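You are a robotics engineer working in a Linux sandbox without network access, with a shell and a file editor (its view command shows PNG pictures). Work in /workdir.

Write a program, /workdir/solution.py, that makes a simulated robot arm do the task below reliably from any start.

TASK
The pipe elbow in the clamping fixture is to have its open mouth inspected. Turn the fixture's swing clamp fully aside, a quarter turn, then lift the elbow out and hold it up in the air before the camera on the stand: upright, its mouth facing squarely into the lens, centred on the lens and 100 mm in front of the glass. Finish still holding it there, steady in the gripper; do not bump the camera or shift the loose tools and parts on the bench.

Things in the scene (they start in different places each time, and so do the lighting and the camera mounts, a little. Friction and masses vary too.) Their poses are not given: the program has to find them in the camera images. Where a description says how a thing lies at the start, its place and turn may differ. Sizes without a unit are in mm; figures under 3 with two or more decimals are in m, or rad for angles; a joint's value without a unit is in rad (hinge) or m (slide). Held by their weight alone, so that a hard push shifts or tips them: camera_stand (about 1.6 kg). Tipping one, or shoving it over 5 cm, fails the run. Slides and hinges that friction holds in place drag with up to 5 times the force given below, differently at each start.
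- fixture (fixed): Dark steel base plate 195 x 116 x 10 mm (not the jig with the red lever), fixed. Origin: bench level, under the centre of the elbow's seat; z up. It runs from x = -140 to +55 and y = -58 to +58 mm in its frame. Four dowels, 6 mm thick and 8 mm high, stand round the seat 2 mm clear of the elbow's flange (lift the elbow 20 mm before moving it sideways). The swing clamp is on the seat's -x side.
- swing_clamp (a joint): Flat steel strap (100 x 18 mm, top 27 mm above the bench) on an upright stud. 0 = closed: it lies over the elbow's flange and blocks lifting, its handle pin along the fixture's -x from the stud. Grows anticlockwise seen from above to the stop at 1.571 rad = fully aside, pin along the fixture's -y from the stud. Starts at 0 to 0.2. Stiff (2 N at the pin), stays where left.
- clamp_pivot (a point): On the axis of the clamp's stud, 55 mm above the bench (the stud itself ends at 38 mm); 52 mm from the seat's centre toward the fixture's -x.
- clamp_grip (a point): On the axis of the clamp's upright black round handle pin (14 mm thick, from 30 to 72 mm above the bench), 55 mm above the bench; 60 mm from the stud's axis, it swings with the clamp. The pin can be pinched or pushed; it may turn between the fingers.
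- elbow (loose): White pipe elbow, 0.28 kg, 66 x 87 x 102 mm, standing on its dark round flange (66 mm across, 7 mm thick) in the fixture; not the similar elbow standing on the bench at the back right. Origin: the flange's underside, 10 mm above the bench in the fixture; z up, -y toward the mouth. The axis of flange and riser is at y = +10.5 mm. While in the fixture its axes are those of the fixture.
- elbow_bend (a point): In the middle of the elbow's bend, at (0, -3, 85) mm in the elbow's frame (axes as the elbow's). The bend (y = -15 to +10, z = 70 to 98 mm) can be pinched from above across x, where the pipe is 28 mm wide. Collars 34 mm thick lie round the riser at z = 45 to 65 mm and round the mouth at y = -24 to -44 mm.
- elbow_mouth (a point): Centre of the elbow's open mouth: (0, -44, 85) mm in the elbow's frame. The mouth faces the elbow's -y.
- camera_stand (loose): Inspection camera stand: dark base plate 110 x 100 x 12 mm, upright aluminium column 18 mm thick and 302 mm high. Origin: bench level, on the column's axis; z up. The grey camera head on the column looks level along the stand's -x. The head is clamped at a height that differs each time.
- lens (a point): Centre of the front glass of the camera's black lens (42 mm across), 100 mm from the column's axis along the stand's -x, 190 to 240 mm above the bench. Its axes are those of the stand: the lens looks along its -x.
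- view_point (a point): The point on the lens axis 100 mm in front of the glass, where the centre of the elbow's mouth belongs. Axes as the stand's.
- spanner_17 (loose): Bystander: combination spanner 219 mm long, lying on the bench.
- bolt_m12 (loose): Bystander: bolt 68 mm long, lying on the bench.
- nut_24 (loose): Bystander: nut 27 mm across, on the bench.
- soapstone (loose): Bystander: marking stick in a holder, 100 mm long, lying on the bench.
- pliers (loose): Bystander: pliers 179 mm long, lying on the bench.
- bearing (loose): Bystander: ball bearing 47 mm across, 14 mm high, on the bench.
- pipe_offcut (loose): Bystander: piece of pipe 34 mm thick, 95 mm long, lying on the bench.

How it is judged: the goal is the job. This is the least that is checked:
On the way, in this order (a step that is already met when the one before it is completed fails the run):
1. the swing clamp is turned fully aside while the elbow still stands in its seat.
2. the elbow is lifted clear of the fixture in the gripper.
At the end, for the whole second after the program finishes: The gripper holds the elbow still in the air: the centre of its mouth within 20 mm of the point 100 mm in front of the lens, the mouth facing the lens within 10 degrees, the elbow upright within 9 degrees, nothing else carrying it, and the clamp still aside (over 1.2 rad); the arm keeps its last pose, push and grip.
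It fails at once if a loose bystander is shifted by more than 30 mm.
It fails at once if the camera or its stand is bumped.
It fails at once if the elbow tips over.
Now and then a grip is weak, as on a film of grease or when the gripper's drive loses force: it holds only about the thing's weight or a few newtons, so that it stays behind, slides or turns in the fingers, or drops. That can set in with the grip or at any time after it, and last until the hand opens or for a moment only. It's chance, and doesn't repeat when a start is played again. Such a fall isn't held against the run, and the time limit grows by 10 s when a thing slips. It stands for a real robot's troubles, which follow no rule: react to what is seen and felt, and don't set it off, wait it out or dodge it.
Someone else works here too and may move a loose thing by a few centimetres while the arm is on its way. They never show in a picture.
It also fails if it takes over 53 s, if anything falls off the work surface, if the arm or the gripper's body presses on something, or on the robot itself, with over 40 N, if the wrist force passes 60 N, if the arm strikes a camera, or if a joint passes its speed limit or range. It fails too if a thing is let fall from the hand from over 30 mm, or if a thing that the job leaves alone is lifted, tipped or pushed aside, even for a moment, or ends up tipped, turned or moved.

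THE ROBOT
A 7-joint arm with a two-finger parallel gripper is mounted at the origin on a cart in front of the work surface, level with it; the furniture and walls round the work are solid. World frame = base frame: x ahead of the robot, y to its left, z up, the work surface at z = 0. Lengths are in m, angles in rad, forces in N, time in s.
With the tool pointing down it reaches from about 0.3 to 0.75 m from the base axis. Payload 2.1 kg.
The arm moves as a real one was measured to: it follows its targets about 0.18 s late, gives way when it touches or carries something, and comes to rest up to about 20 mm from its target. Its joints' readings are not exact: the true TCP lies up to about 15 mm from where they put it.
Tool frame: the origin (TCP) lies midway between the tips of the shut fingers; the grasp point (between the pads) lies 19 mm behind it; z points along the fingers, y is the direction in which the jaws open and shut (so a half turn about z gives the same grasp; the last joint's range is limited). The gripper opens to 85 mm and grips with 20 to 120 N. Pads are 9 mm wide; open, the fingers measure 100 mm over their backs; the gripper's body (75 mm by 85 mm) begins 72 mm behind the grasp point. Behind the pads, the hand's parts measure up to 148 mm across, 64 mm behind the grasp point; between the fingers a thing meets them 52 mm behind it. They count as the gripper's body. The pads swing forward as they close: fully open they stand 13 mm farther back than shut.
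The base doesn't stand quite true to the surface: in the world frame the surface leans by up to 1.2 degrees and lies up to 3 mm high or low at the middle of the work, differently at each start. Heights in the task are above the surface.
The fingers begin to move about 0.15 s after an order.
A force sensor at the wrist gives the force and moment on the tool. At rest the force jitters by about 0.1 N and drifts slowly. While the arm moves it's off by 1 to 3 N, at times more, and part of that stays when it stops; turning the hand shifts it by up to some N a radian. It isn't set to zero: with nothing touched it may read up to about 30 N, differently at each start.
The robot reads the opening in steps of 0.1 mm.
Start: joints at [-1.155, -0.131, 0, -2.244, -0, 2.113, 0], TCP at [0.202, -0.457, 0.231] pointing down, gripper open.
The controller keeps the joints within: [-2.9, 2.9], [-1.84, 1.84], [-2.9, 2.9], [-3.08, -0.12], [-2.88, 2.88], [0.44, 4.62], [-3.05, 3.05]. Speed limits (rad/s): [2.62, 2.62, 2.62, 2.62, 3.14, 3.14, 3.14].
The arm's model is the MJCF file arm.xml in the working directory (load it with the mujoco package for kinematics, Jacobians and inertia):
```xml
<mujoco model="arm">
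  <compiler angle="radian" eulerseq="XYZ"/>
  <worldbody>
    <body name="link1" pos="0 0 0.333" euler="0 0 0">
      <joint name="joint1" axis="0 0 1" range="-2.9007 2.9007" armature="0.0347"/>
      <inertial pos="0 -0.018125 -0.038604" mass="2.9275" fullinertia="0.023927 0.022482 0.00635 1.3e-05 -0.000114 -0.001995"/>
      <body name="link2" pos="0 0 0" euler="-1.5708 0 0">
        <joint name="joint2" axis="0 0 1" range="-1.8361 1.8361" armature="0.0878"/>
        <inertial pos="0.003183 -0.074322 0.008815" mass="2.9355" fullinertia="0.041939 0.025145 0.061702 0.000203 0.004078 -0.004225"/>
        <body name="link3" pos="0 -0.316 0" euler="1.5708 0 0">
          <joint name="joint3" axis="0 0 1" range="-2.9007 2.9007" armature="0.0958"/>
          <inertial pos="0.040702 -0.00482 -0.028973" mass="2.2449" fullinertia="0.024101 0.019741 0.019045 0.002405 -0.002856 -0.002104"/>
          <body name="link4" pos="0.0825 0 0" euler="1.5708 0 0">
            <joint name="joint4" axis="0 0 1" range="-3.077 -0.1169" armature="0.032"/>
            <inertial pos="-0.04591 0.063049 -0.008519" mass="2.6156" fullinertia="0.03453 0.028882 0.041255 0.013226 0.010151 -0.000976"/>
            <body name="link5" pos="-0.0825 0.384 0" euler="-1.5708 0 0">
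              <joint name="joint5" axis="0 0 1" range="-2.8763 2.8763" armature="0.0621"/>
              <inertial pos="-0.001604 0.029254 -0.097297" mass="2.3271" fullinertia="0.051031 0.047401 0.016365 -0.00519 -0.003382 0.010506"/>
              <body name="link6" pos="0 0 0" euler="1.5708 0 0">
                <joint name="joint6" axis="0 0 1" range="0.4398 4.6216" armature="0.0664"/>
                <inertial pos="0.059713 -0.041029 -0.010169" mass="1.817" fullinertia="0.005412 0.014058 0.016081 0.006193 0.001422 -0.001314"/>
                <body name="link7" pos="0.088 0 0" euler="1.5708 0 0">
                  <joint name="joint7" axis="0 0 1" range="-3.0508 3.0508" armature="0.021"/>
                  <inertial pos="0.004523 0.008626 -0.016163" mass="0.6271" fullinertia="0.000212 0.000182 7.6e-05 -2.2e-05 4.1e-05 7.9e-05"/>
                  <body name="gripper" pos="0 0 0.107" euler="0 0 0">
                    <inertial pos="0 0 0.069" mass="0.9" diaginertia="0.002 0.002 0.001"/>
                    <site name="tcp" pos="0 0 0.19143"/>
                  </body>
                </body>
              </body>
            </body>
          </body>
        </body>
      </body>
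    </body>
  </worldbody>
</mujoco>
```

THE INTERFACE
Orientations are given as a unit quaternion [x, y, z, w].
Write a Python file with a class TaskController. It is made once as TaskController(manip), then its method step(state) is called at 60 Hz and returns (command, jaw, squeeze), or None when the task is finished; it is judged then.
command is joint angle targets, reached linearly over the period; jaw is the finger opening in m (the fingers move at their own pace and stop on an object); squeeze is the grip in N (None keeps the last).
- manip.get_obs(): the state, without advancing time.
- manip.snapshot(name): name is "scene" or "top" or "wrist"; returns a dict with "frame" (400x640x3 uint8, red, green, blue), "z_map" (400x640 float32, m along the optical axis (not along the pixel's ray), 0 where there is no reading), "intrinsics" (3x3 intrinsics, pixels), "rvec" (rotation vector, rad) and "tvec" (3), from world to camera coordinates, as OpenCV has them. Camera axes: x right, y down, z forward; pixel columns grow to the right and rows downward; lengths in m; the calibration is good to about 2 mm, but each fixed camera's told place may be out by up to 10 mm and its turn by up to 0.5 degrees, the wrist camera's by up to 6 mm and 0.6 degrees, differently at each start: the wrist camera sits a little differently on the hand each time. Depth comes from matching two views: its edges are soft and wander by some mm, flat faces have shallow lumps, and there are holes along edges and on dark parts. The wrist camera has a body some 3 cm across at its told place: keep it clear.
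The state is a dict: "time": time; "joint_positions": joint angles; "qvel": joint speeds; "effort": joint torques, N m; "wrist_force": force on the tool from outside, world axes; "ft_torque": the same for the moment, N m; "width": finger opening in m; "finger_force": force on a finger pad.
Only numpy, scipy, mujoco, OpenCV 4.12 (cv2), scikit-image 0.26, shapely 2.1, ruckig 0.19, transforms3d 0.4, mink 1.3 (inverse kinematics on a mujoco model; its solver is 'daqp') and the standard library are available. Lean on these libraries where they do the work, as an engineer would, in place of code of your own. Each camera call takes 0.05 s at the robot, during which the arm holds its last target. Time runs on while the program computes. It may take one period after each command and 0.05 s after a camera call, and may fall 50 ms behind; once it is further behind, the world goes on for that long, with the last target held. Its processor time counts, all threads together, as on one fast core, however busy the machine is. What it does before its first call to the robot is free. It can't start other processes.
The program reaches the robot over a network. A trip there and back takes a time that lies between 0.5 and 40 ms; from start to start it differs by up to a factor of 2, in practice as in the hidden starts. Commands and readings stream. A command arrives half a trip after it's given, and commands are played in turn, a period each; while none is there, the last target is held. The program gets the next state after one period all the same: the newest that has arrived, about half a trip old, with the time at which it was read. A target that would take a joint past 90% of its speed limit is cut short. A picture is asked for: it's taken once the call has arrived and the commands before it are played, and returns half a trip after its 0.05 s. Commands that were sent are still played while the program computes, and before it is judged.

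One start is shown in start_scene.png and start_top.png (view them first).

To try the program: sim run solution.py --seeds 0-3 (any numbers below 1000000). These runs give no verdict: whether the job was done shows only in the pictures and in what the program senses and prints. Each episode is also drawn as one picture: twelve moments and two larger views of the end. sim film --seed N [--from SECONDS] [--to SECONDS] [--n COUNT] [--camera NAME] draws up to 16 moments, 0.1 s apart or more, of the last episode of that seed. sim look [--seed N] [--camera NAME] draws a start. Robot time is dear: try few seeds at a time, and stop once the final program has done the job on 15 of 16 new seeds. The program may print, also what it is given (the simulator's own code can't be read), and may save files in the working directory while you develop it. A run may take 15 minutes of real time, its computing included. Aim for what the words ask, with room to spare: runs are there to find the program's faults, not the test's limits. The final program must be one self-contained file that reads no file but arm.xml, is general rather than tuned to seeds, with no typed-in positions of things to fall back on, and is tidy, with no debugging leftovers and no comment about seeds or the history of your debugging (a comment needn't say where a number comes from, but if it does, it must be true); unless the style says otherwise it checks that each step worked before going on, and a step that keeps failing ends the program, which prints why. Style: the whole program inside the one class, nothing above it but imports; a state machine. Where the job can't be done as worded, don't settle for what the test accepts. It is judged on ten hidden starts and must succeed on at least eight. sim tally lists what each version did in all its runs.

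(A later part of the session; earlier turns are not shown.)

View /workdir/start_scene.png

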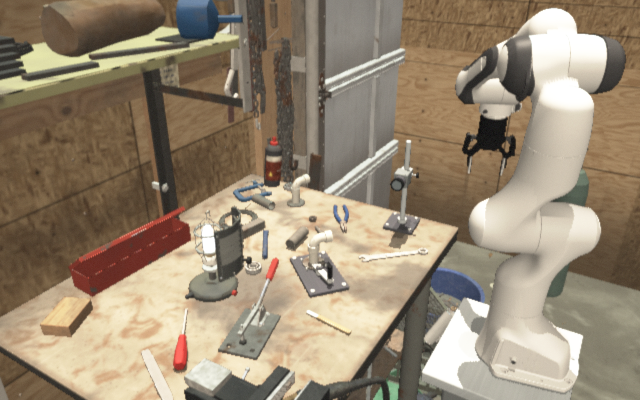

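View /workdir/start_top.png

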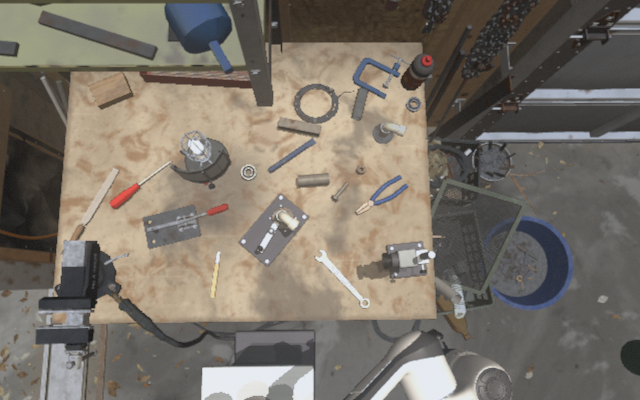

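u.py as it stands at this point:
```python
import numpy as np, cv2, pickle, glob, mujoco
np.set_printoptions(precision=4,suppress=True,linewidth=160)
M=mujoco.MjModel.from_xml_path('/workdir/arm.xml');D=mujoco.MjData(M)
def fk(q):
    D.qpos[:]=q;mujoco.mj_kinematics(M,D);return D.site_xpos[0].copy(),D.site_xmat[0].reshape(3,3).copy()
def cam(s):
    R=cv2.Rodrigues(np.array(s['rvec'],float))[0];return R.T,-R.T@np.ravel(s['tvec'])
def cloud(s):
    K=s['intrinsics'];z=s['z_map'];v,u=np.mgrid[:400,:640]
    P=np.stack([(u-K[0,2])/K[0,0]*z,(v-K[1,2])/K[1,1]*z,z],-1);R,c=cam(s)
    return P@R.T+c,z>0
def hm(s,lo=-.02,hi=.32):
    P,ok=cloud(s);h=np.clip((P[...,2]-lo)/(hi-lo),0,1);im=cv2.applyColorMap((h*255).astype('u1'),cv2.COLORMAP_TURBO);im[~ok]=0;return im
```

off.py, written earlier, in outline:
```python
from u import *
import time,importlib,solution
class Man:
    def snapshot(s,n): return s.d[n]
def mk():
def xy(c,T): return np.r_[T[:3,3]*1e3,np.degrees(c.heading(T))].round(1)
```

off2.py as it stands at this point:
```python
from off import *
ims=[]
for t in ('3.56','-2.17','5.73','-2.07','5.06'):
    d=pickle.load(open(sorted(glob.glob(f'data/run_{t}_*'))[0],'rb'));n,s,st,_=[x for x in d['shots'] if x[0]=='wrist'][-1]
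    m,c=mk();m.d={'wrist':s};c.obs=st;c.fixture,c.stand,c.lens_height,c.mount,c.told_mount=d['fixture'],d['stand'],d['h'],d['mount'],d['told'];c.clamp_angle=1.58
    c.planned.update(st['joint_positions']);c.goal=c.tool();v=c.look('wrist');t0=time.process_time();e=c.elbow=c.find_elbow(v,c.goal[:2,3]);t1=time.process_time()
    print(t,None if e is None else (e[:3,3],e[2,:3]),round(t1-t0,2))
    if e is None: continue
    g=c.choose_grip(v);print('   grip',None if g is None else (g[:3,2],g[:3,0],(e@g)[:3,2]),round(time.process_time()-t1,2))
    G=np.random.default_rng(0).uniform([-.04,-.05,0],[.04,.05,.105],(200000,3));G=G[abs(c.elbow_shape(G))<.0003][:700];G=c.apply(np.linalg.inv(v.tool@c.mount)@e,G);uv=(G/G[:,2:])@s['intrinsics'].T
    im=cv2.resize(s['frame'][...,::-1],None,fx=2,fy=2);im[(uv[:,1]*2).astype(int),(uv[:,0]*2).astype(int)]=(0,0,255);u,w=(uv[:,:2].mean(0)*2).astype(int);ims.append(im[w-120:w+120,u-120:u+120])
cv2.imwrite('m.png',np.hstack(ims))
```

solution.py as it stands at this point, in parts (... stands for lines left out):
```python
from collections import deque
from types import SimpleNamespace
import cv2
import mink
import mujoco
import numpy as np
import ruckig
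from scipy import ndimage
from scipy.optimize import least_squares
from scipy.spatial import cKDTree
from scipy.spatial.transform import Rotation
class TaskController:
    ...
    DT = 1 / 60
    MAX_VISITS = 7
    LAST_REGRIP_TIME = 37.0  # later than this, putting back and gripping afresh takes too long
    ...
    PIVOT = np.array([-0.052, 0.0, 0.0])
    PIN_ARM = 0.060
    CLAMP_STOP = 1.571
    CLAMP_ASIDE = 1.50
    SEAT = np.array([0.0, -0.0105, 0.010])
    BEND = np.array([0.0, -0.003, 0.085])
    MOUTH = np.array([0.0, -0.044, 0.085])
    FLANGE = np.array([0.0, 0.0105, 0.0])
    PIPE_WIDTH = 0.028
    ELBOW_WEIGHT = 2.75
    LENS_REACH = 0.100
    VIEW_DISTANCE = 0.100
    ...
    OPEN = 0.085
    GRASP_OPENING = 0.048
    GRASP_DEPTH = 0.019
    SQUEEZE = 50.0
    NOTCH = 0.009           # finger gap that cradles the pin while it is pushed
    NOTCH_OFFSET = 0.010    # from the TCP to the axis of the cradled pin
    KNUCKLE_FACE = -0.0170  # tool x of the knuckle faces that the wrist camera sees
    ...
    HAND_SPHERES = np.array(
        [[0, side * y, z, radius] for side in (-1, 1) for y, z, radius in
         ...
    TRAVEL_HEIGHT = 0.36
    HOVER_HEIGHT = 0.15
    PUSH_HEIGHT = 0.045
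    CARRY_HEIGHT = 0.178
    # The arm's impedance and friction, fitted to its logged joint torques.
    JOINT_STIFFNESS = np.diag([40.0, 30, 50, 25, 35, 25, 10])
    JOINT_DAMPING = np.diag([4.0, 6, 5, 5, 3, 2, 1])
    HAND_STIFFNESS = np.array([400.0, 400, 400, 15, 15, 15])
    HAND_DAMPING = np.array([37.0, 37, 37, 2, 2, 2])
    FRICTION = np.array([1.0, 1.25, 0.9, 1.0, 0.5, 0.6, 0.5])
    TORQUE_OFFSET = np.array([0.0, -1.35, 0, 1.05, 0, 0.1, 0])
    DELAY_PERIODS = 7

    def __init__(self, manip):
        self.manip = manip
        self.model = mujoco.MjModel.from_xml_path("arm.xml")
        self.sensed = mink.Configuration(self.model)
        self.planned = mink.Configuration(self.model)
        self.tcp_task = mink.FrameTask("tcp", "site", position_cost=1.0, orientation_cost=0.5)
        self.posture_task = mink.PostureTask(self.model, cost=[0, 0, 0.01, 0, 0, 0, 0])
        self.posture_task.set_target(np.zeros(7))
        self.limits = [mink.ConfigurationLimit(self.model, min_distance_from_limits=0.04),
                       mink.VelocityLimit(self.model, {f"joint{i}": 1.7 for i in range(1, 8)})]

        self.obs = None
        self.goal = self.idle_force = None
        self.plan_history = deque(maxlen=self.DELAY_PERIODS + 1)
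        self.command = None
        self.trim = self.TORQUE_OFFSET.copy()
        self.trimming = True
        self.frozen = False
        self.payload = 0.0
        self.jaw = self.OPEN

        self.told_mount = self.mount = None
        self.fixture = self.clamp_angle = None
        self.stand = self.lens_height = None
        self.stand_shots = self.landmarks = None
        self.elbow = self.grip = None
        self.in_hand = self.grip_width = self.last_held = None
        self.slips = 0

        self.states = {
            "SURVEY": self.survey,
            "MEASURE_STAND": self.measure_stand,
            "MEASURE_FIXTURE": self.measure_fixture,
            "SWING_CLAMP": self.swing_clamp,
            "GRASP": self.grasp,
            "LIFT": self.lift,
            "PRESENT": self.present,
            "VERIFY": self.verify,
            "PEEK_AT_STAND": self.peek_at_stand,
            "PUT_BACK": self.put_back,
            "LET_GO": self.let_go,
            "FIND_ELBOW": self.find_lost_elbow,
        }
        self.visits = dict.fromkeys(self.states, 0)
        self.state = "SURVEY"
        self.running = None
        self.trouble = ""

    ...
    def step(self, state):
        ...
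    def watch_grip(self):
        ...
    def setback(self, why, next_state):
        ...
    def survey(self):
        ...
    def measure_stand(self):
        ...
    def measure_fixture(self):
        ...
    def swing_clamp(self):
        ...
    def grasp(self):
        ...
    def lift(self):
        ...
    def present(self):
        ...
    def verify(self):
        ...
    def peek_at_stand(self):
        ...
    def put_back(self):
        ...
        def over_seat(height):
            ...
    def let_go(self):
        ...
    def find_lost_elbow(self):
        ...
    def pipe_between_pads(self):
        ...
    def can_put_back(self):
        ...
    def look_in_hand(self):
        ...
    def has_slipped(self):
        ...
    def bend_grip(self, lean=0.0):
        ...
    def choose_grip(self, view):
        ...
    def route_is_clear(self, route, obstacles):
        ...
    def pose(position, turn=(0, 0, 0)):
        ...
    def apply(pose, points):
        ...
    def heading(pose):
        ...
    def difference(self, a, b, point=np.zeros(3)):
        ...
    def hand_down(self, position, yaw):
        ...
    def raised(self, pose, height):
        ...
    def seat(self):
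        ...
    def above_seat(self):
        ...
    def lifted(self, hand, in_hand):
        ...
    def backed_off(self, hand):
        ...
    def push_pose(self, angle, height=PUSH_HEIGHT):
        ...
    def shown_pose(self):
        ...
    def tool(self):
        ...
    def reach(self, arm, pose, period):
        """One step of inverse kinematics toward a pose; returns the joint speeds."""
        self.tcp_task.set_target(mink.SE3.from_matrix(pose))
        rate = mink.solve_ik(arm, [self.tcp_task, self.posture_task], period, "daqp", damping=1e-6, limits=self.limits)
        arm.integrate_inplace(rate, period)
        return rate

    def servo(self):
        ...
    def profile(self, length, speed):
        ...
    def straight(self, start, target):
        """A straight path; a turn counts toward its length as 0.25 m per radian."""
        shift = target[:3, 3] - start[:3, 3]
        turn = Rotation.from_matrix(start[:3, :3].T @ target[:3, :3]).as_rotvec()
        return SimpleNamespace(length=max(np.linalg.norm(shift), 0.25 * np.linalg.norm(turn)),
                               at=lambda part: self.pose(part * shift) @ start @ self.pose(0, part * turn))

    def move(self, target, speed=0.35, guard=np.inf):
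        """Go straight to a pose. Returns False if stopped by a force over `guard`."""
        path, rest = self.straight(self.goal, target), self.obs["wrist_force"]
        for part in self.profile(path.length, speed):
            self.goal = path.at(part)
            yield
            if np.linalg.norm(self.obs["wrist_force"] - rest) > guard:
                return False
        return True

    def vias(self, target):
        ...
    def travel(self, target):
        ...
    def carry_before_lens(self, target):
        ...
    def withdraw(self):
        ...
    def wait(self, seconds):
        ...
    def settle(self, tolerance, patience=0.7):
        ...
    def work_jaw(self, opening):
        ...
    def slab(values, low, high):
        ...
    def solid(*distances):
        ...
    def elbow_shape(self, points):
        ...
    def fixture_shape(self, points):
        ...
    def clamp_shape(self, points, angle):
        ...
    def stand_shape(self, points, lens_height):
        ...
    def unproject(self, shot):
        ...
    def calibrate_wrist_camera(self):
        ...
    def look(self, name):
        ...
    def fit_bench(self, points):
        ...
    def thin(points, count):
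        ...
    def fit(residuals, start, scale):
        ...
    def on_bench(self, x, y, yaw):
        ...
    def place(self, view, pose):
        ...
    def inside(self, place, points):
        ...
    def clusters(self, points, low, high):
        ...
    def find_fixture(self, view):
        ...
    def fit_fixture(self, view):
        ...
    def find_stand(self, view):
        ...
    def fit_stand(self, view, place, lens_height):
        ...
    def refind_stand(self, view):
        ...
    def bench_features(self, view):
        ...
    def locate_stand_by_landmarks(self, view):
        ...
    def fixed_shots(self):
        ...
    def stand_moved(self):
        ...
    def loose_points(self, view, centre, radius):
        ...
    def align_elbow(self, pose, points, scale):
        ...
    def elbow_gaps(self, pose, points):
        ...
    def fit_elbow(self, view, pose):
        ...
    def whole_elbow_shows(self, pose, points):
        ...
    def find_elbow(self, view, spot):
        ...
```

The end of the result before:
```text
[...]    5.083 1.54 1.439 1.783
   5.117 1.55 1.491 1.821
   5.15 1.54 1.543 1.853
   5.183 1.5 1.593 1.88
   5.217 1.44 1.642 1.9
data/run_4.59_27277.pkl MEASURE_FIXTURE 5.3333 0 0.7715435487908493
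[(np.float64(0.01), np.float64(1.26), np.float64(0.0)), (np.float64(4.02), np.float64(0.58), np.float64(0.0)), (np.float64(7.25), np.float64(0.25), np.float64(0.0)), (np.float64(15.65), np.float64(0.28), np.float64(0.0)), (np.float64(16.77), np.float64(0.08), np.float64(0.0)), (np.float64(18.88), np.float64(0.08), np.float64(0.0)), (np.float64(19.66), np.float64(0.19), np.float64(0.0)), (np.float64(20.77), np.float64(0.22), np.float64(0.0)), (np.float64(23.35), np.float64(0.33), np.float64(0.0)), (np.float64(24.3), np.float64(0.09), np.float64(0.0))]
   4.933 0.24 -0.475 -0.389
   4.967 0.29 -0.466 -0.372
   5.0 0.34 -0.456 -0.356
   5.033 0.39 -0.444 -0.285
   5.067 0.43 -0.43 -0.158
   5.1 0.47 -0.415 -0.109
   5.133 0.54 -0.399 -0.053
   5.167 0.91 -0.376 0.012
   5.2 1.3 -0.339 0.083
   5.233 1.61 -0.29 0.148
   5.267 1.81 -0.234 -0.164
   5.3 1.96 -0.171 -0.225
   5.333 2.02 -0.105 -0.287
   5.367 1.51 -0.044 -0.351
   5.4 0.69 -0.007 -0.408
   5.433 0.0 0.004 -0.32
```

```bash
cd /workdir; python - <<'E'
from u import *
for f,a,b in (('data/run_-6.94_27277.pkl',3.5,7.8),('data/run_4.59_27277.pkl',4.6,6.4)):
    L=pickle.load(open(f,'rb'))['log']
    for x in L[::6]:
        if a<x[0]['time']<b: p,R=fk(x[0]['joint_positions']);print(round(x[0]['time'],2),x[0]['joint_positions'].round(2),x[2][:3,3].round(3),np.arctan2(x[2][1,0],x[2][0,0]).round(2),p.round(3),np.arctan2(R[1,0],R[0,0]).round(2))
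    print()
E
```

```text
3.54 [-0.67 -0.19  0.   -1.99  0.    1.81  0.66] [ 0.397 -0.314  0.353] -1.33 [ 0.395 -0.315  0.353] -1.33
3.64 [-0.67 -0.18  0.   -1.99 -0.    1.81  0.66] [ 0.397 -0.314  0.353] -1.33 [ 0.396 -0.314  0.353] -1.33
3.74 [-0.67 -0.18 -0.   -1.99 -0.    1.81  0.66] [ 0.397 -0.314  0.353] -1.33 [ 0.396 -0.314  0.353] -1.33
4.25 [-0.67 -0.18 -0.   -1.99 -0.    1.81  0.66] [ 0.398 -0.314  0.353] -1.34 [ 0.396 -0.314  0.353] -1.33
4.35 [-0.67 -0.18 -0.   -1.99 -0.    1.81  0.67] [ 0.402 -0.31   0.353] -1.37 [ 0.397 -0.313  0.353] -1.33
4.45 [-0.66 -0.18 -0.   -1.99 -0.    1.81  0.7 ] [ 0.411 -0.301  0.353] -1.43 [ 0.4   -0.31   0.353] -1.36
4.55 [-0.64 -0.18 -0.   -1.98 -0.    1.81  0.78] [ 0.425 -0.287  0.354] -1.53 [ 0.409 -0.302  0.353] -1.42
4.65 [-0.6  -0.16 -0.   -1.96 -0.    1.81  0.92] [ 0.444 -0.27   0.355] -1.66 [ 0.423 -0.29   0.353] -1.51
4.75 [-0.57 -0.14  0.02 -1.94 -0.    1.81  1.08] [ 0.464 -0.251  0.356] -1.8 [ 0.442 -0.273  0.354] -1.64
4.85 [-0.66 -0.12  0.15 -1.91  0.    1.8   1.24] [ 0.484 -0.232  0.356] -1.94 [ 0.46  -0.258  0.355] -1.76
4.95 [-0.83 -0.11  0.34 -1.89  0.03  1.8   1.41] [ 0.505 -0.213  0.357] -2.08 [ 0.477 -0.241  0.356] -1.9
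5.05 [-1.   -0.09  0.55 -1.86  0.05  1.79  1.6 ] [ 0.525 -0.194  0.358] -2.22 [ 0.494 -0.222  0.358] -2.05
5.15 [-1.14 -0.08  0.73 -1.84  0.06  1.79  1.77] [ 0.544 -0.176  0.359] -2.35 [ 0.51  -0.201  0.358] -2.19
5.25 [-1.26 -0.07  0.89 -1.82  0.06  1.79  1.94] [ 0.558 -0.163  0.359] -2.45 [ 0.524 -0.181  0.358] -2.32
5.35 [-1.37 -0.04  1.06 -1.79  0.04  1.79  2.1 ] [ 0.568 -0.154  0.36 ] -2.51 [ 0.539 -0.162  0.358] -2.42
5.45 [-1.4   0.04  1.15 -1.75 -0.03  1.79  2.25] [ 0.572 -0.15   0.36 ] -2.54 [ 0.554 -0.151  0.357] -2.49
5.55 [-1.3   0.13  1.09 -1.68 -0.09  1.76  2.34] [ 0.573 -0.149  0.36 ] -2.55 [ 0.57  -0.15   0.363] -2.53
5.65 [-1.12  0.18  0.93 -1.62 -0.11  1.73  2.37] [ 0.573 -0.149  0.36 ] -2.55 [ 0.579 -0.153  0.359] -2.55
5.75 [-0.92  0.19  0.72 -1.6  -0.11  1.73  2.37] [ 0.573 -0.149  0.356] -2.55 [ 0.582 -0.156  0.346] -2.56
5.85 [-0.7   0.18  0.51 -1.6  -0.1   1.73  2.36] [ 0.573 -0.149  0.345] -2.55 [ 0.584 -0.147  0.338] -2.55
5.95 [-0.48  0.15  0.3  -1.62 -0.06  1.74  2.35] [ 0.573 -0.149  0.324] -2.55 [ 0.587 -0.128  0.339] -2.52
6.05 [-0.26  0.11  0.09 -1.66 -0.02  1.77  2.32] [ 0.573 -0.149  0.295] -2.55 [ 0.588 -0.107  0.344] -2.49
6.15 [-0.09  0.06 -0.1  -1.75 -0.    1.85  2.32] [ 0.573 -0.149  0.261] -2.55 [ 0.583 -0.11   0.335] -2.5
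6.25 [-0.09  0.05 -0.18 -1.88  0.    1.97  2.29] [ 0.573 -0.149  0.226] -2.55 [ 0.568 -0.155  0.294] -2.56
6.35 [-0.17  0.09 -0.17 -1.97  0.    2.08  2.25] [ 0.573 -0.149  0.194] -2.55 [ 0.55  -0.195  0.237] -2.59
6.45 [-0.23  0.15 -0.12 -2.02  0.    2.17  2.25] [ 0.573 -0.149  0.168] -2.55 [ 0.547 -0.198  0.187] -2.59
6.55 [-0.22  0.21 -0.07 -2.02  0.    2.22  2.27] [ 0.573 -0.149  0.152] -2.55 [ 0.562 -0.17   0.157] -2.57
6.65 [-0.19  0.23 -0.04 -2.01  0.    2.25  2.31] [ 0.573 -0.149  0.144] -2.55 [ 0.577 -0.137  0.147] -2.54
6.75 [-0.18  0.23 -0.03 -2.01  0.    2.25  2.33] [ 0.573 -0.149  0.142] -2.55 [ 0.582 -0.125  0.15 ] -2.54
6.85 [-0.2   0.21 -0.03 -2.03  0.    2.25  2.31] [ 0.573 -0.149  0.142] -2.55 [ 0.577 -0.137  0.155] -2.55
6.95 [-0.24  0.21 -0.03 -2.03  0.    2.26  2.29] [ 0.573 -0.149  0.142] -2.55 [ 0.569 -0.157  0.153] -2.56
7.05 [-0.26  0.22 -0.03 -2.04  0.    2.26  2.28] [ 0.573 -0.149  0.142] -2.55 [ 0.564 -0.168  0.147] -2.57
7.15 [-0.25  0.23 -0.03 -2.04  0.    2.27  2.28] [ 0.573 -0.149  0.142] -2.55 [ 0.566 -0.164  0.141] -2.56
7.25 [-0.23  0.24 -0.03 -2.04  0.    2.27  2.29] [ 0.573 -0.149  0.142] -2.55 [ 0.57  -0.15   0.138] -2.55
7.35 [-0.22  0.24 -0.01 -2.03 -0.    2.27  2.31] [ 0.573 -0.149  0.142] -2.55 [ 0.574 -0.139  0.139] -2.54
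7.45 [-0.23  0.23 -0.01 -2.03 -0.01  2.27  2.31] [ 0.573 -0.149  0.142] -2.55 [ 0.576 -0.14   0.142] -2.54
7.55 [-0.24  0.23 -0.01 -2.03 -0.01  2.27  2.31] [ 0.573 -0.149  0.142] -2.55 [ 0.574 -0.147  0.144] -2.55
7.65 [-0.25  0.23 -0.01 -2.03 -0.01  2.27  2.3 ] [ 0.573 -0.149  0.142] -2.55 [ 0.571 -0.155  0.144] -2.55

4.7 [-0.5   0.15  0.   -1.56  0.01  1.7   0.76] [ 0.535 -0.285  0.365] -1.26 [ 0.533 -0.287  0.365] -1.25
4.8 [-0.49  0.15 -0.   -1.56  0.01  1.7   0.76] [ 0.538 -0.277  0.364] -1.3 [ 0.534 -0.286  0.365] -1.26
4.9 [-0.48  0.15  0.   -1.56  0.01  1.7   0.81] [ 0.542 -0.261  0.364] -1.37 [ 0.537 -0.279  0.364] -1.29
5.0 [-0.46  0.14 -0.   -1.57  0.01  1.7   0.9 ] [ 0.549 -0.238  0.363] -1.47 [ 0.542 -0.263  0.364] -1.36
5.1 [-0.42  0.13  0.   -1.59  0.01  1.71  1.05] [ 0.558 -0.209  0.362] -1.6 [ 0.549 -0.24   0.363] -1.46
5.2 [-0.34  0.12 -0.03 -1.6   0.01  1.71  1.21] [ 0.566 -0.18   0.362] -1.73 [ 0.557 -0.212  0.362] -1.58
5.3 [-0.17  0.11 -0.16 -1.62  0.03  1.72  1.37] [ 0.574 -0.154  0.361] -1.85 [ 0.565 -0.185  0.361] -1.71
5.4 [-0.01  0.11 -0.28 -1.62  0.04  1.72  1.54] [ 0.58  -0.135  0.36 ] -1.93 [ 0.573 -0.156  0.36 ] -1.83
5.5 [-0.03  0.11 -0.22 -1.62  0.04  1.72  1.65] [ 0.583 -0.125  0.36 ] -1.97 [ 0.579 -0.134  0.36 ] -1.9
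5.6 [-0.17  0.11 -0.06 -1.62  0.02  1.72  1.73] [ 0.584 -0.122  0.36 ] -1.99 [ 0.581 -0.125  0.359] -1.96
5.7 [-0.29  0.11  0.07 -1.62  0.01  1.72  1.78] [ 0.584 -0.121  0.36 ] -1.99 [ 0.581 -0.126  0.359] -1.99
5.8 [-0.28  0.11  0.06 -1.62  0.01  1.72  1.78] [ 0.584 -0.121  0.359] -1.99 [ 0.582 -0.127  0.36 ] -2.0
5.9 [-0.24  0.11  0.03 -1.62  0.01  1.73  1.78] [ 0.584 -0.121  0.352] -1.99 [ 0.583 -0.124  0.36 ] -1.99
6.0 [-0.22  0.11  0.01 -1.63  0.01  1.74  1.78] [ 0.584 -0.121  0.336] -1.99 [ 0.585 -0.118  0.354] -1.98
6.1 [-0.21  0.11  0.01 -1.67  0.01  1.78  1.78] [ 0.584 -0.121  0.311] -1.99 [ 0.585 -0.116  0.339] -1.98
6.2 [-0.21  0.11  0.01 -1.73  0.01  1.84  1.78] [ 0.584 -0.121  0.279] -1.99 [ 0.585 -0.118  0.314] -1.98
6.3 [-0.21  0.13  0.   -1.8   0.01  1.92  1.78] [ 0.584 -0.121  0.244] -1.99 [ 0.584 -0.122  0.281] -1.99
```

```bash
cd /workdir; python - <<'E'
s=open('solution.py').read()
def rep(a,b):
    global s
    assert a in s,a
    s=s.replace(a,b)
rep('''        self.posture_task = mink.PostureTask(self.model, cost=[0, 0, 0.01, 0, 0, 0, 0])
        self.posture_task.set_target(np.zeros(7))
''','''        speeds = {f"joint{i + 1}": speed for i, speed in enumerate(self.JOINT_SPEEDS)}
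''')
rep('{f"joint{i}": 1.7 for i in range(1, 8)}','speeds')
rep("    DELAY_PERIODS = 7\n","    DELAY_PERIODS = 7\n    # Planned joint speeds stay below these. Joint 3 is held, so a pose has one solution nearby.\n    JOINT_SPEEDS = (1.7, 1.7, 1e-6, 1.9, 2.2, 2.2, 2.2)\n")
rep("[self.tcp_task, self.posture_task]","[self.tcp_task]")
rep("as 0.25 m per radian","as 0.3 m per radian");rep("0.25 * np.linalg.norm(turn)","0.3 * np.linalg.norm(turn)")
rep("def move(self, target, speed=0.35","def move(self, target, speed=0.32")
open('solution.py','w').write(s)
E
cat > off9.py <<'E'
from off import *
import itertools
q0=np.array([-1.155,-.131,0,-2.244,0,2.113,0]);W=np.zeros(7);WC=np.zeros(7);lo=np.full(7,9.);hi=-lo;E=0
for fx,fy,fa,sx,sy,sa in [(x,y,a,*s) for x in(.52,.66) for y in(-.21,.03) for a in(-1.2,.7) for s in((.40,-.49,-1.9),(.62,-.42,-1.1))]:
    m,c=mk();c.planned.update(q0);c.plan_history.extend([q0]*8);c.obs=dict(joint_positions=q0,wrist_force=np.zeros(3));c.goal=c.tool();c.fixture=c.on_bench(fx,fy,fa);c.stand=c.on_bench(sx,sy,sa);c.lens_height=.22
    def seq():
        H=c.fixture@c.hand_down([-.035,.025,.15],-np.pi/2);S=c.stand@c.hand_down([-.07,0,.36],0);g=c.bend_grip()
        yield from c.travel(S);yield from c.travel(H);yield from c.move(c.push_pose(0,.1));yield from c.move(c.push_pose(1.69),.05);yield from c.move(c.push_pose(.6,.06),.2);yield from c.withdraw();yield from c.travel(H);yield from c.travel(S);yield from c.travel(H)
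        yield from c.move(c.seat()@g,.12);yield from c.move(c.lifted(c.goal,np.linalg.inv(g)),.15);yield from c.carry_before_lens(c.shown_pose()@g);yield from c.carry_before_lens(c.stand@c.hand_down([-.27,0,.2],1.2))
    for _ in seq():
        c.obs['joint_positions']=c.plan_history[1];c.servo();h=c.plan_history;W=np.maximum(W,abs(h[-1]-h[-2])*60);lo=np.minimum(lo,h[-1]);hi=np.maximum(hi,h[-1]);E=max(E,np.linalg.norm(fk(h[-1])[0]-c.goal[:3,3]))
print(W,lo,hi,E)
E
python off9.py; sed -i "s/m.d={'wrist':s};c.obs=st;c.fixture/m.d={'wrist':s,'top':[x for x in d['shots'] if x[0]=='top'][-1][1]};c.obs=st;c.fixture/" off2.py; python off2.py
```

```text
[0.6801 1.0247 0.0001 1.4234 0.2017 0.8445 1.6194] [-1.155  -0.2869 -0.     -2.6158 -0.3544  1.5675 -0.826 ] [ 0.2715  0.6517  0.     -1.085   0.03    2.7505  3.0108] 0.0038870439360143153
3.56 (array([ 0.5209, -0.138 ,  0.0265]), array([ 0.0506, -0.1111,  0.9925])) 2.1
   grip (array([ 0.,  0., -1.]), array([ 0., -1.,  0.]), array([-0.0809, -0.0914, -0.9925])) 1.58
-2.17 (array([ 0.4529, -0.1996,  0.0454]), array([ 0.9497, -0.1808, -0.2556])) 1.05
   grip None 1.83
5.73 (array([ 0.419 , -0.1294,  0.038 ]), array([ 0.9449, -0.1893, -0.267 ])) 1.12
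   grip None 0.44
-2.07 (array([ 0.591 , -0.0421,  0.0409]), array([0.0216, 0.9854, 0.169 ])) 1.53
   grip (array([ 0.    , -0.9397, -0.342 ]), array([ 0.    , -0.342 ,  0.9397]), array([ 0.069 ,  0.1658, -0.9838])) 0.86
5.06 (array([ 0.592 , -0.0082,  0.0442]), array([0.0727, 0.9828, 0.1699])) 1.66
   grip (array([ 0.    , -0.8192, -0.5736]), array([ 0.    , -0.5736,  0.8192]), array([ 0.183 ,  0.3899, -0.9025])) 1.25
```

```bash
cd /workdir; sim run solution.py --seeds 1000-1007
```

```text
seed 1000: ran (32.86 s, 3.53 s of it while the program computed)
  peaks (forces smoothed over 0.04 s; joint_speed as a share of its limit): {'wrist_N': 16.66, 'joint_speed': 0.31}; upsets: ['camera_stand was moved 30 mm at 7.3 s']
  printed:
    16.2 s, MEASURE_FIXTURE: the stand has been moved; going to MEASURE_STAND
    Done: the mouth is 0.9 mm and 0.2 deg from its place, by the wrist camera.
seed 1001: ran (25.74 s, 2.08 s of it while the program computed)
  peaks (forces smoothed over 0.04 s; joint_speed as a share of its limit): {'wrist_N': 16.39, 'joint_speed': 0.37}
  printed:
    Done: the mouth is 0.8 mm and 0.8 deg from its place, by the wrist camera.
seed 1002: ran (26.72 s, 2.33 s of it while the program computed)
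  peaks (forces smoothed over 0.04 s; joint_speed as a share of its limit): {'wrist_N': 14.78, 'joint_speed': 0.33}
  printed:
    Done: the mouth is 1.1 mm and 0.3 deg from its place, by the wrist camera.
seed 1003: ran (33.12 s, 3.01 s of it while the program computed)
  peaks (forces smoothed over 0.04 s; joint_speed as a share of its limit): {'wrist_N': 16.16, 'joint_speed': 0.34}; upsets: ['camera_stand was moved 34 mm at 10.2 s']
  printed:
    16.3 s, MEASURE_FIXTURE: the stand has been moved; going to MEASURE_STAND
    Done: the mouth is 0.7 mm and 0.3 deg from its place, by the wrist camera.
seed 1004: ran (29.5 s, 1.48 s of it while the program computed)
  peaks (forces smoothed over 0.04 s; joint_speed as a share of its limit): {'wrist_N': 18.91, 'joint_speed': 0.34}; upsets: ['camera_stand was moved 32 mm at 9.1 s']
  printed:
    14.0 s, MEASURE_FIXTURE: the stand has been moved; going to MEASURE_STAND
    Done: the mouth is 0.9 mm and 0.4 deg from its place, by the wrist camera.
seed 1005: ran (37.5 s, 1.97 s of it while the program computed)
  peaks (forces smoothed over 0.04 s; joint_speed as a share of its limit): {'wrist_N': 16.44, 'joint_speed': 0.34}
  printed:
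    18.6 s, LIFT: the grip is giving way; going to PUT_BACK
    24.8 s, LIFT: the elbow slid 2 mm and turned 1 deg; going to PUT_BACK
    Done: the mouth is 0.3 mm and 0.4 deg from its place, by the wrist camera.
seed 1006: ran (30.68 s, 2.48 s of it while the program computed)
  peaks (forces smoothed over 0.04 s; joint_speed as a share of its limit): {'wrist_N': 16.39, 'joint_speed': 0.36}
  printed:
    18.9 s, LIFT: the grip is giving way; going to PUT_BACK
    Done: the mouth is 1.2 mm and 0.4 deg from its place, by the wrist camera.
seed 1007: ran (32.62 s, 2.05 s of it while the program computed)
  peaks (forces smoothed over 0.04 s; joint_speed as a share of its limit): {'wrist_N': 15.81, 'joint_speed': 0.32}; upsets: ['camera_stand was moved 19 mm at 10.6 s']
  printed:
    16.0 s, MEASURE_FIXTURE: the stand has been moved; going to MEASURE_STAND
    Done: the mouth is 0.4 mm and 0.1 deg from its place, by the wrist camera.
seed 1000 drawn, picture: /workdir/pics/film_51_1000.png
seed 1001 drawn, picture: /workdir/pics/film_51_1001.png
seed 1002 drawn, picture: /workdir/pics/film_51_1002.png
seed 1003 drawn, picture: /workdir/pics/film_51_1003.png
seed 1004 drawn, picture: /workdir/pics/film_51_1004.png
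seed 1005 drawn, picture: /workdir/pics/film_51_1005.png
seed 1006 drawn, picture: /workdir/pics/film_51_1006.png
seed 1007 drawn, picture: /workdir/pics/film_51_1007.png
8 run
```

```bash
cd /workdir; sim run solution.py --seeds 1008-1015; python -c "
import cv2,numpy as np,glob
for k,r in enumerate((range(1000,1008),range(1008,1016))):
    im=[cv2.resize(cv2.imread(sorted(glob.glob(f'pics/film_*_{s}.png'))[-1])[675:],None,fx=.7,fy=.7,interpolation=cv2.INTER_AREA) for s in r]
    cv2.imwrite(f'm{k}.png',np.vstack([np.hstack(im[i:i+2]) for i in range(0,8,2)]))"
```

View /workdir/m0.png

View /workdir/m1.png

```text
seed 1008: ran (30.41 s, 1.07 s of it while the program computed)
  peaks (forces smoothed over 0.04 s; joint_speed as a share of its limit): {'wrist_N': 19.03, 'joint_speed': 0.38}; upsets: ['camera_stand was moved 19 mm at 7.5 s']
  printed:
    14.9 s, MEASURE_FIXTURE: the stand has been moved; going to MEASURE_STAND
    Done: the mouth is 0.4 mm and 0.5 deg from its place, by the wrist camera.
seed 1009: ran (41.59 s, 1.57 s of it while the program computed)
  peaks (forces smoothed over 0.04 s; joint_speed as a share of its limit): {'wrist_N': 18.23, 'joint_speed': 0.47}
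  printed:
    18.0 s, LIFT: the elbow slid 8 mm and turned 8 deg; going to PUT_BACK
    21.9 s, MEASURE_FIXTURE: the elbow is not in its seat; going to FIND_ELBOW
    Done: the mouth is 0.5 mm and 0.5 deg from its place, by the wrist camera.
seed 1010: ran (24.52 s, 1.22 s of it while the program computed)
  peaks (forces smoothed over 0.04 s; joint_speed as a share of its limit): {'wrist_N': 15.06, 'joint_speed': 0.34}
  printed:
    Done: the mouth is 1.0 mm and 0.4 deg from its place, by the wrist camera.
seed 1011: ran (24.82 s, 1.07 s of it while the program computed)
  peaks (forces smoothed over 0.04 s; joint_speed as a share of its limit): {'wrist_N': 17.59, 'joint_speed': 0.37}
  printed:
    Done: the mouth is 0.6 mm and 0.3 deg from its place, by the wrist camera.
seed 1012: ran (23.36 s, 0.53 s of it while the program computed)
  peaks (forces smoothed over 0.04 s; joint_speed as a share of its limit): {'wrist_N': 14.56, 'joint_speed': 0.4}
  printed:
    Done: the mouth is 0.6 mm and 0.7 deg from its place, by the wrist camera.
seed 1013: ran (24.75 s, 0.87 s of it while the program computed)
  peaks (forces smoothed over 0.04 s; joint_speed as a share of its limit): {'wrist_N': 14.77, 'joint_speed': 0.32}
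  printed:
    Done: the mouth is 1.1 mm and 0.4 deg from its place, by the wrist camera.
seed 1014: ran (32.16 s, 1.06 s of it while the program computed)
  peaks (forces smoothed over 0.04 s; joint_speed as a share of its limit): {'wrist_N': 19.45, 'joint_speed': 0.36}
  printed:
    17.9 s, LIFT: the grip is giving way; going to PUT_BACK
    28.4 s, VERIFY: the elbow slid 8 mm and turned 8 deg; going to PRESENT
    Done: the mouth is 0.4 mm and 2.2 deg from its place, by the wrist camera.
seed 1015: ran (25.46 s, 0.92 s of it while the program computed)
  peaks (forces smoothed over 0.04 s; joint_speed as a share of its limit): {'wrist_N': 19.25, 'joint_speed': 0.48}
  printed:
    Done: the mouth is 0.1 mm and 0.4 deg from its place, by the wrist camera.
seed 1008 drawn, picture: /workdir/pics/film_59_1008.png
seed 1009 drawn, picture: /workdir/pics/film_59_1009.png
seed 1010 drawn, picture: /workdir/pics/film_59_1010.png
seed 1011 drawn, picture: /workdir/pics/film_59_1011.png
seed 1012 drawn, picture: /workdir/pics/film_59_1012.png
seed 1013 drawn, picture: /workdir/pics/film_59_1013.png
seed 1014 drawn, picture: /workdir/pics/film_59_1014.png
seed 1015 drawn, picture: /workdir/pics/film_59_1015.png
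8 run
```

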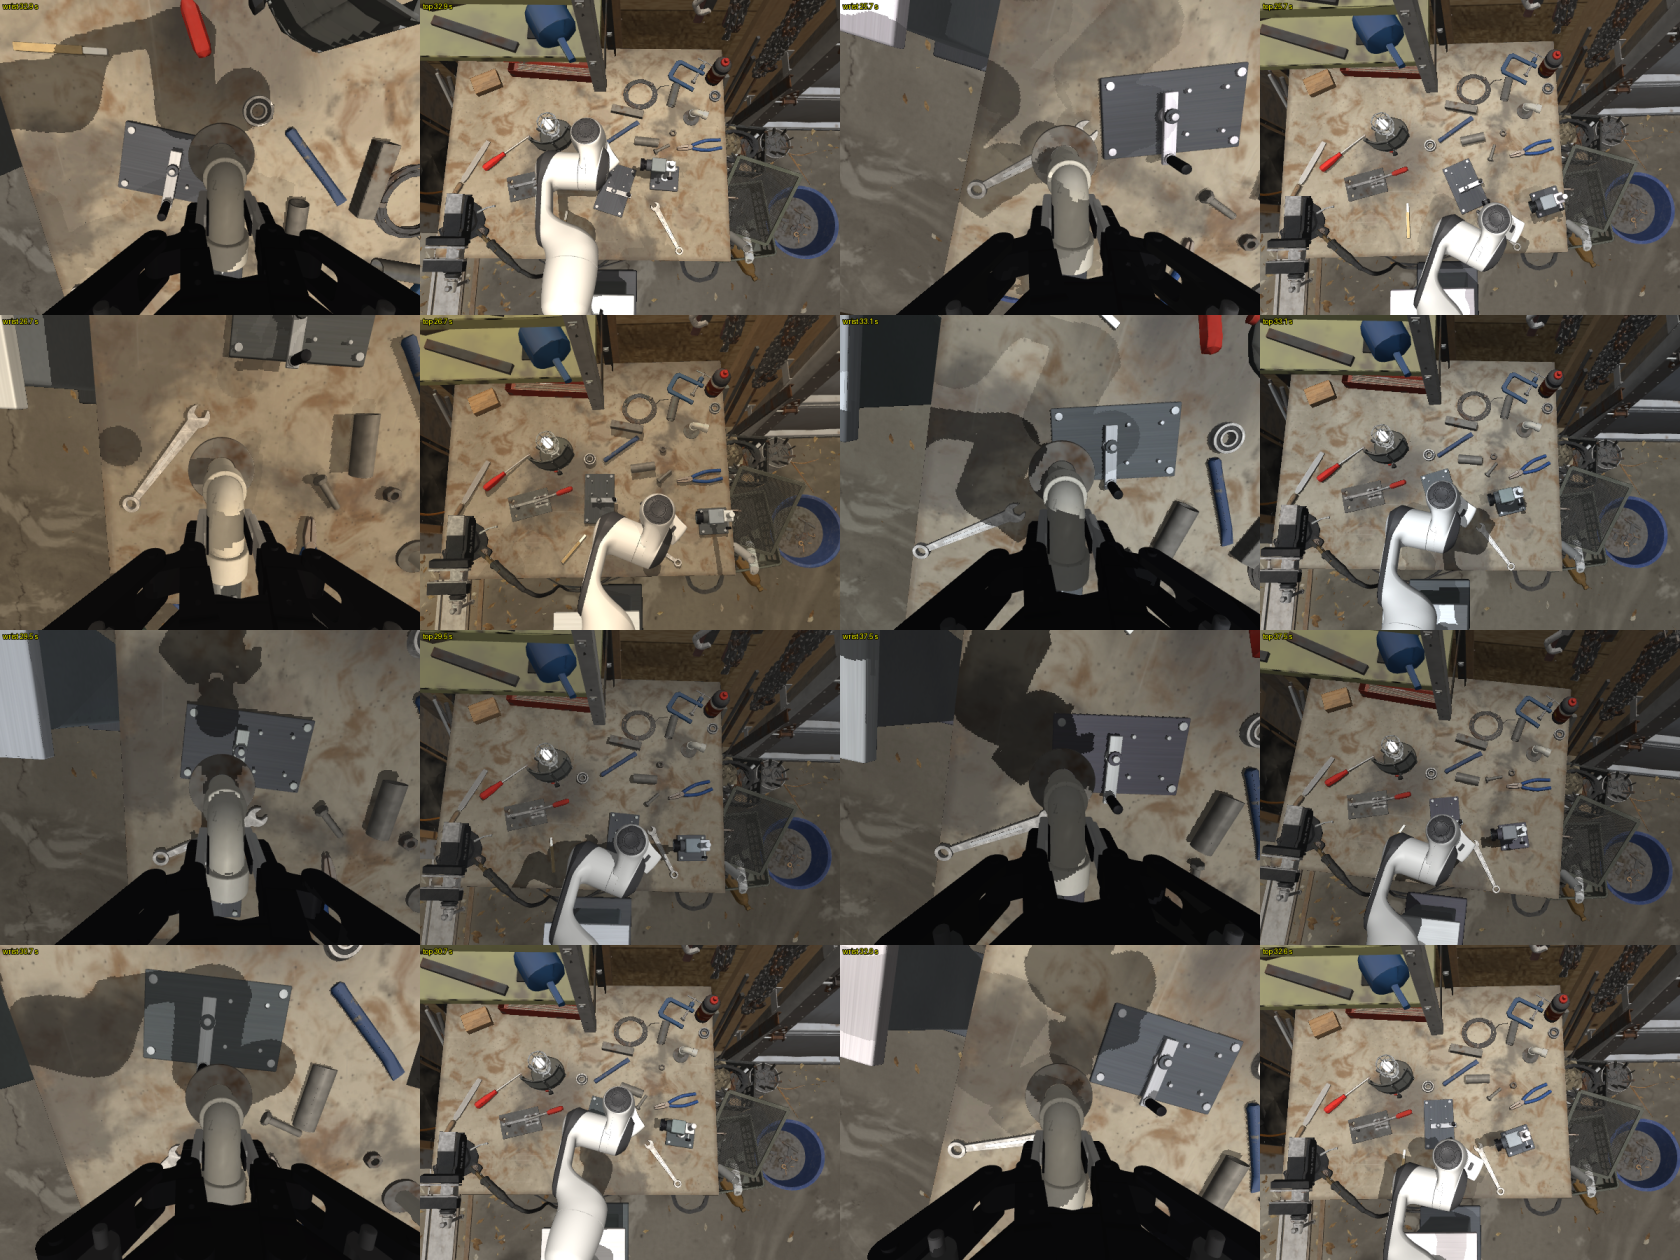

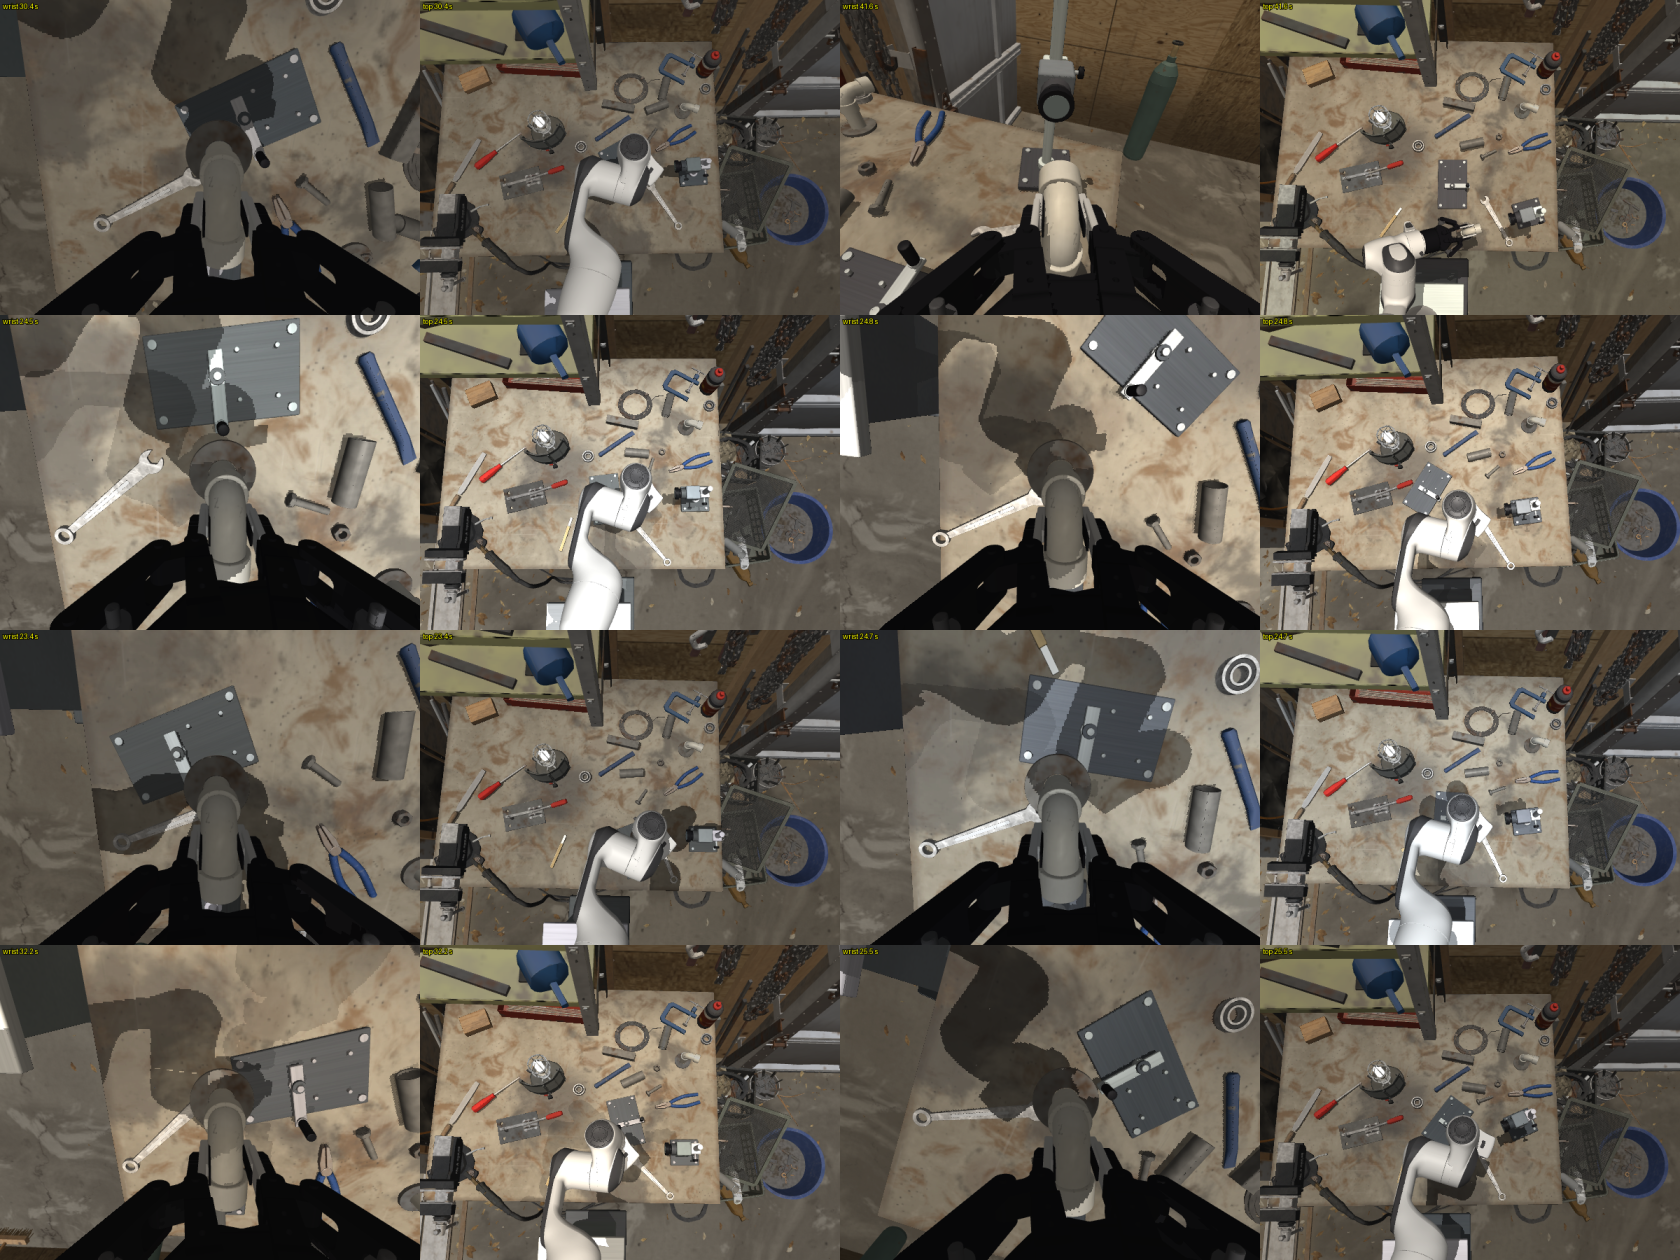

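```bash
cd /workdir; sim film --seed 1009 --from 17.2 --to 21 --n 16 --camera wrist; sim film --seed 1014 --from 25.5 --to 32.1 --n 12 --camera wrist
```

```text
picture: /workdir/pics/part_3_1009.png
picture: /workdir/pics/part_4_1014.png
```

View /workdir/pics/part_3_1009.png

View /workdir/pics/part_4_1014.png

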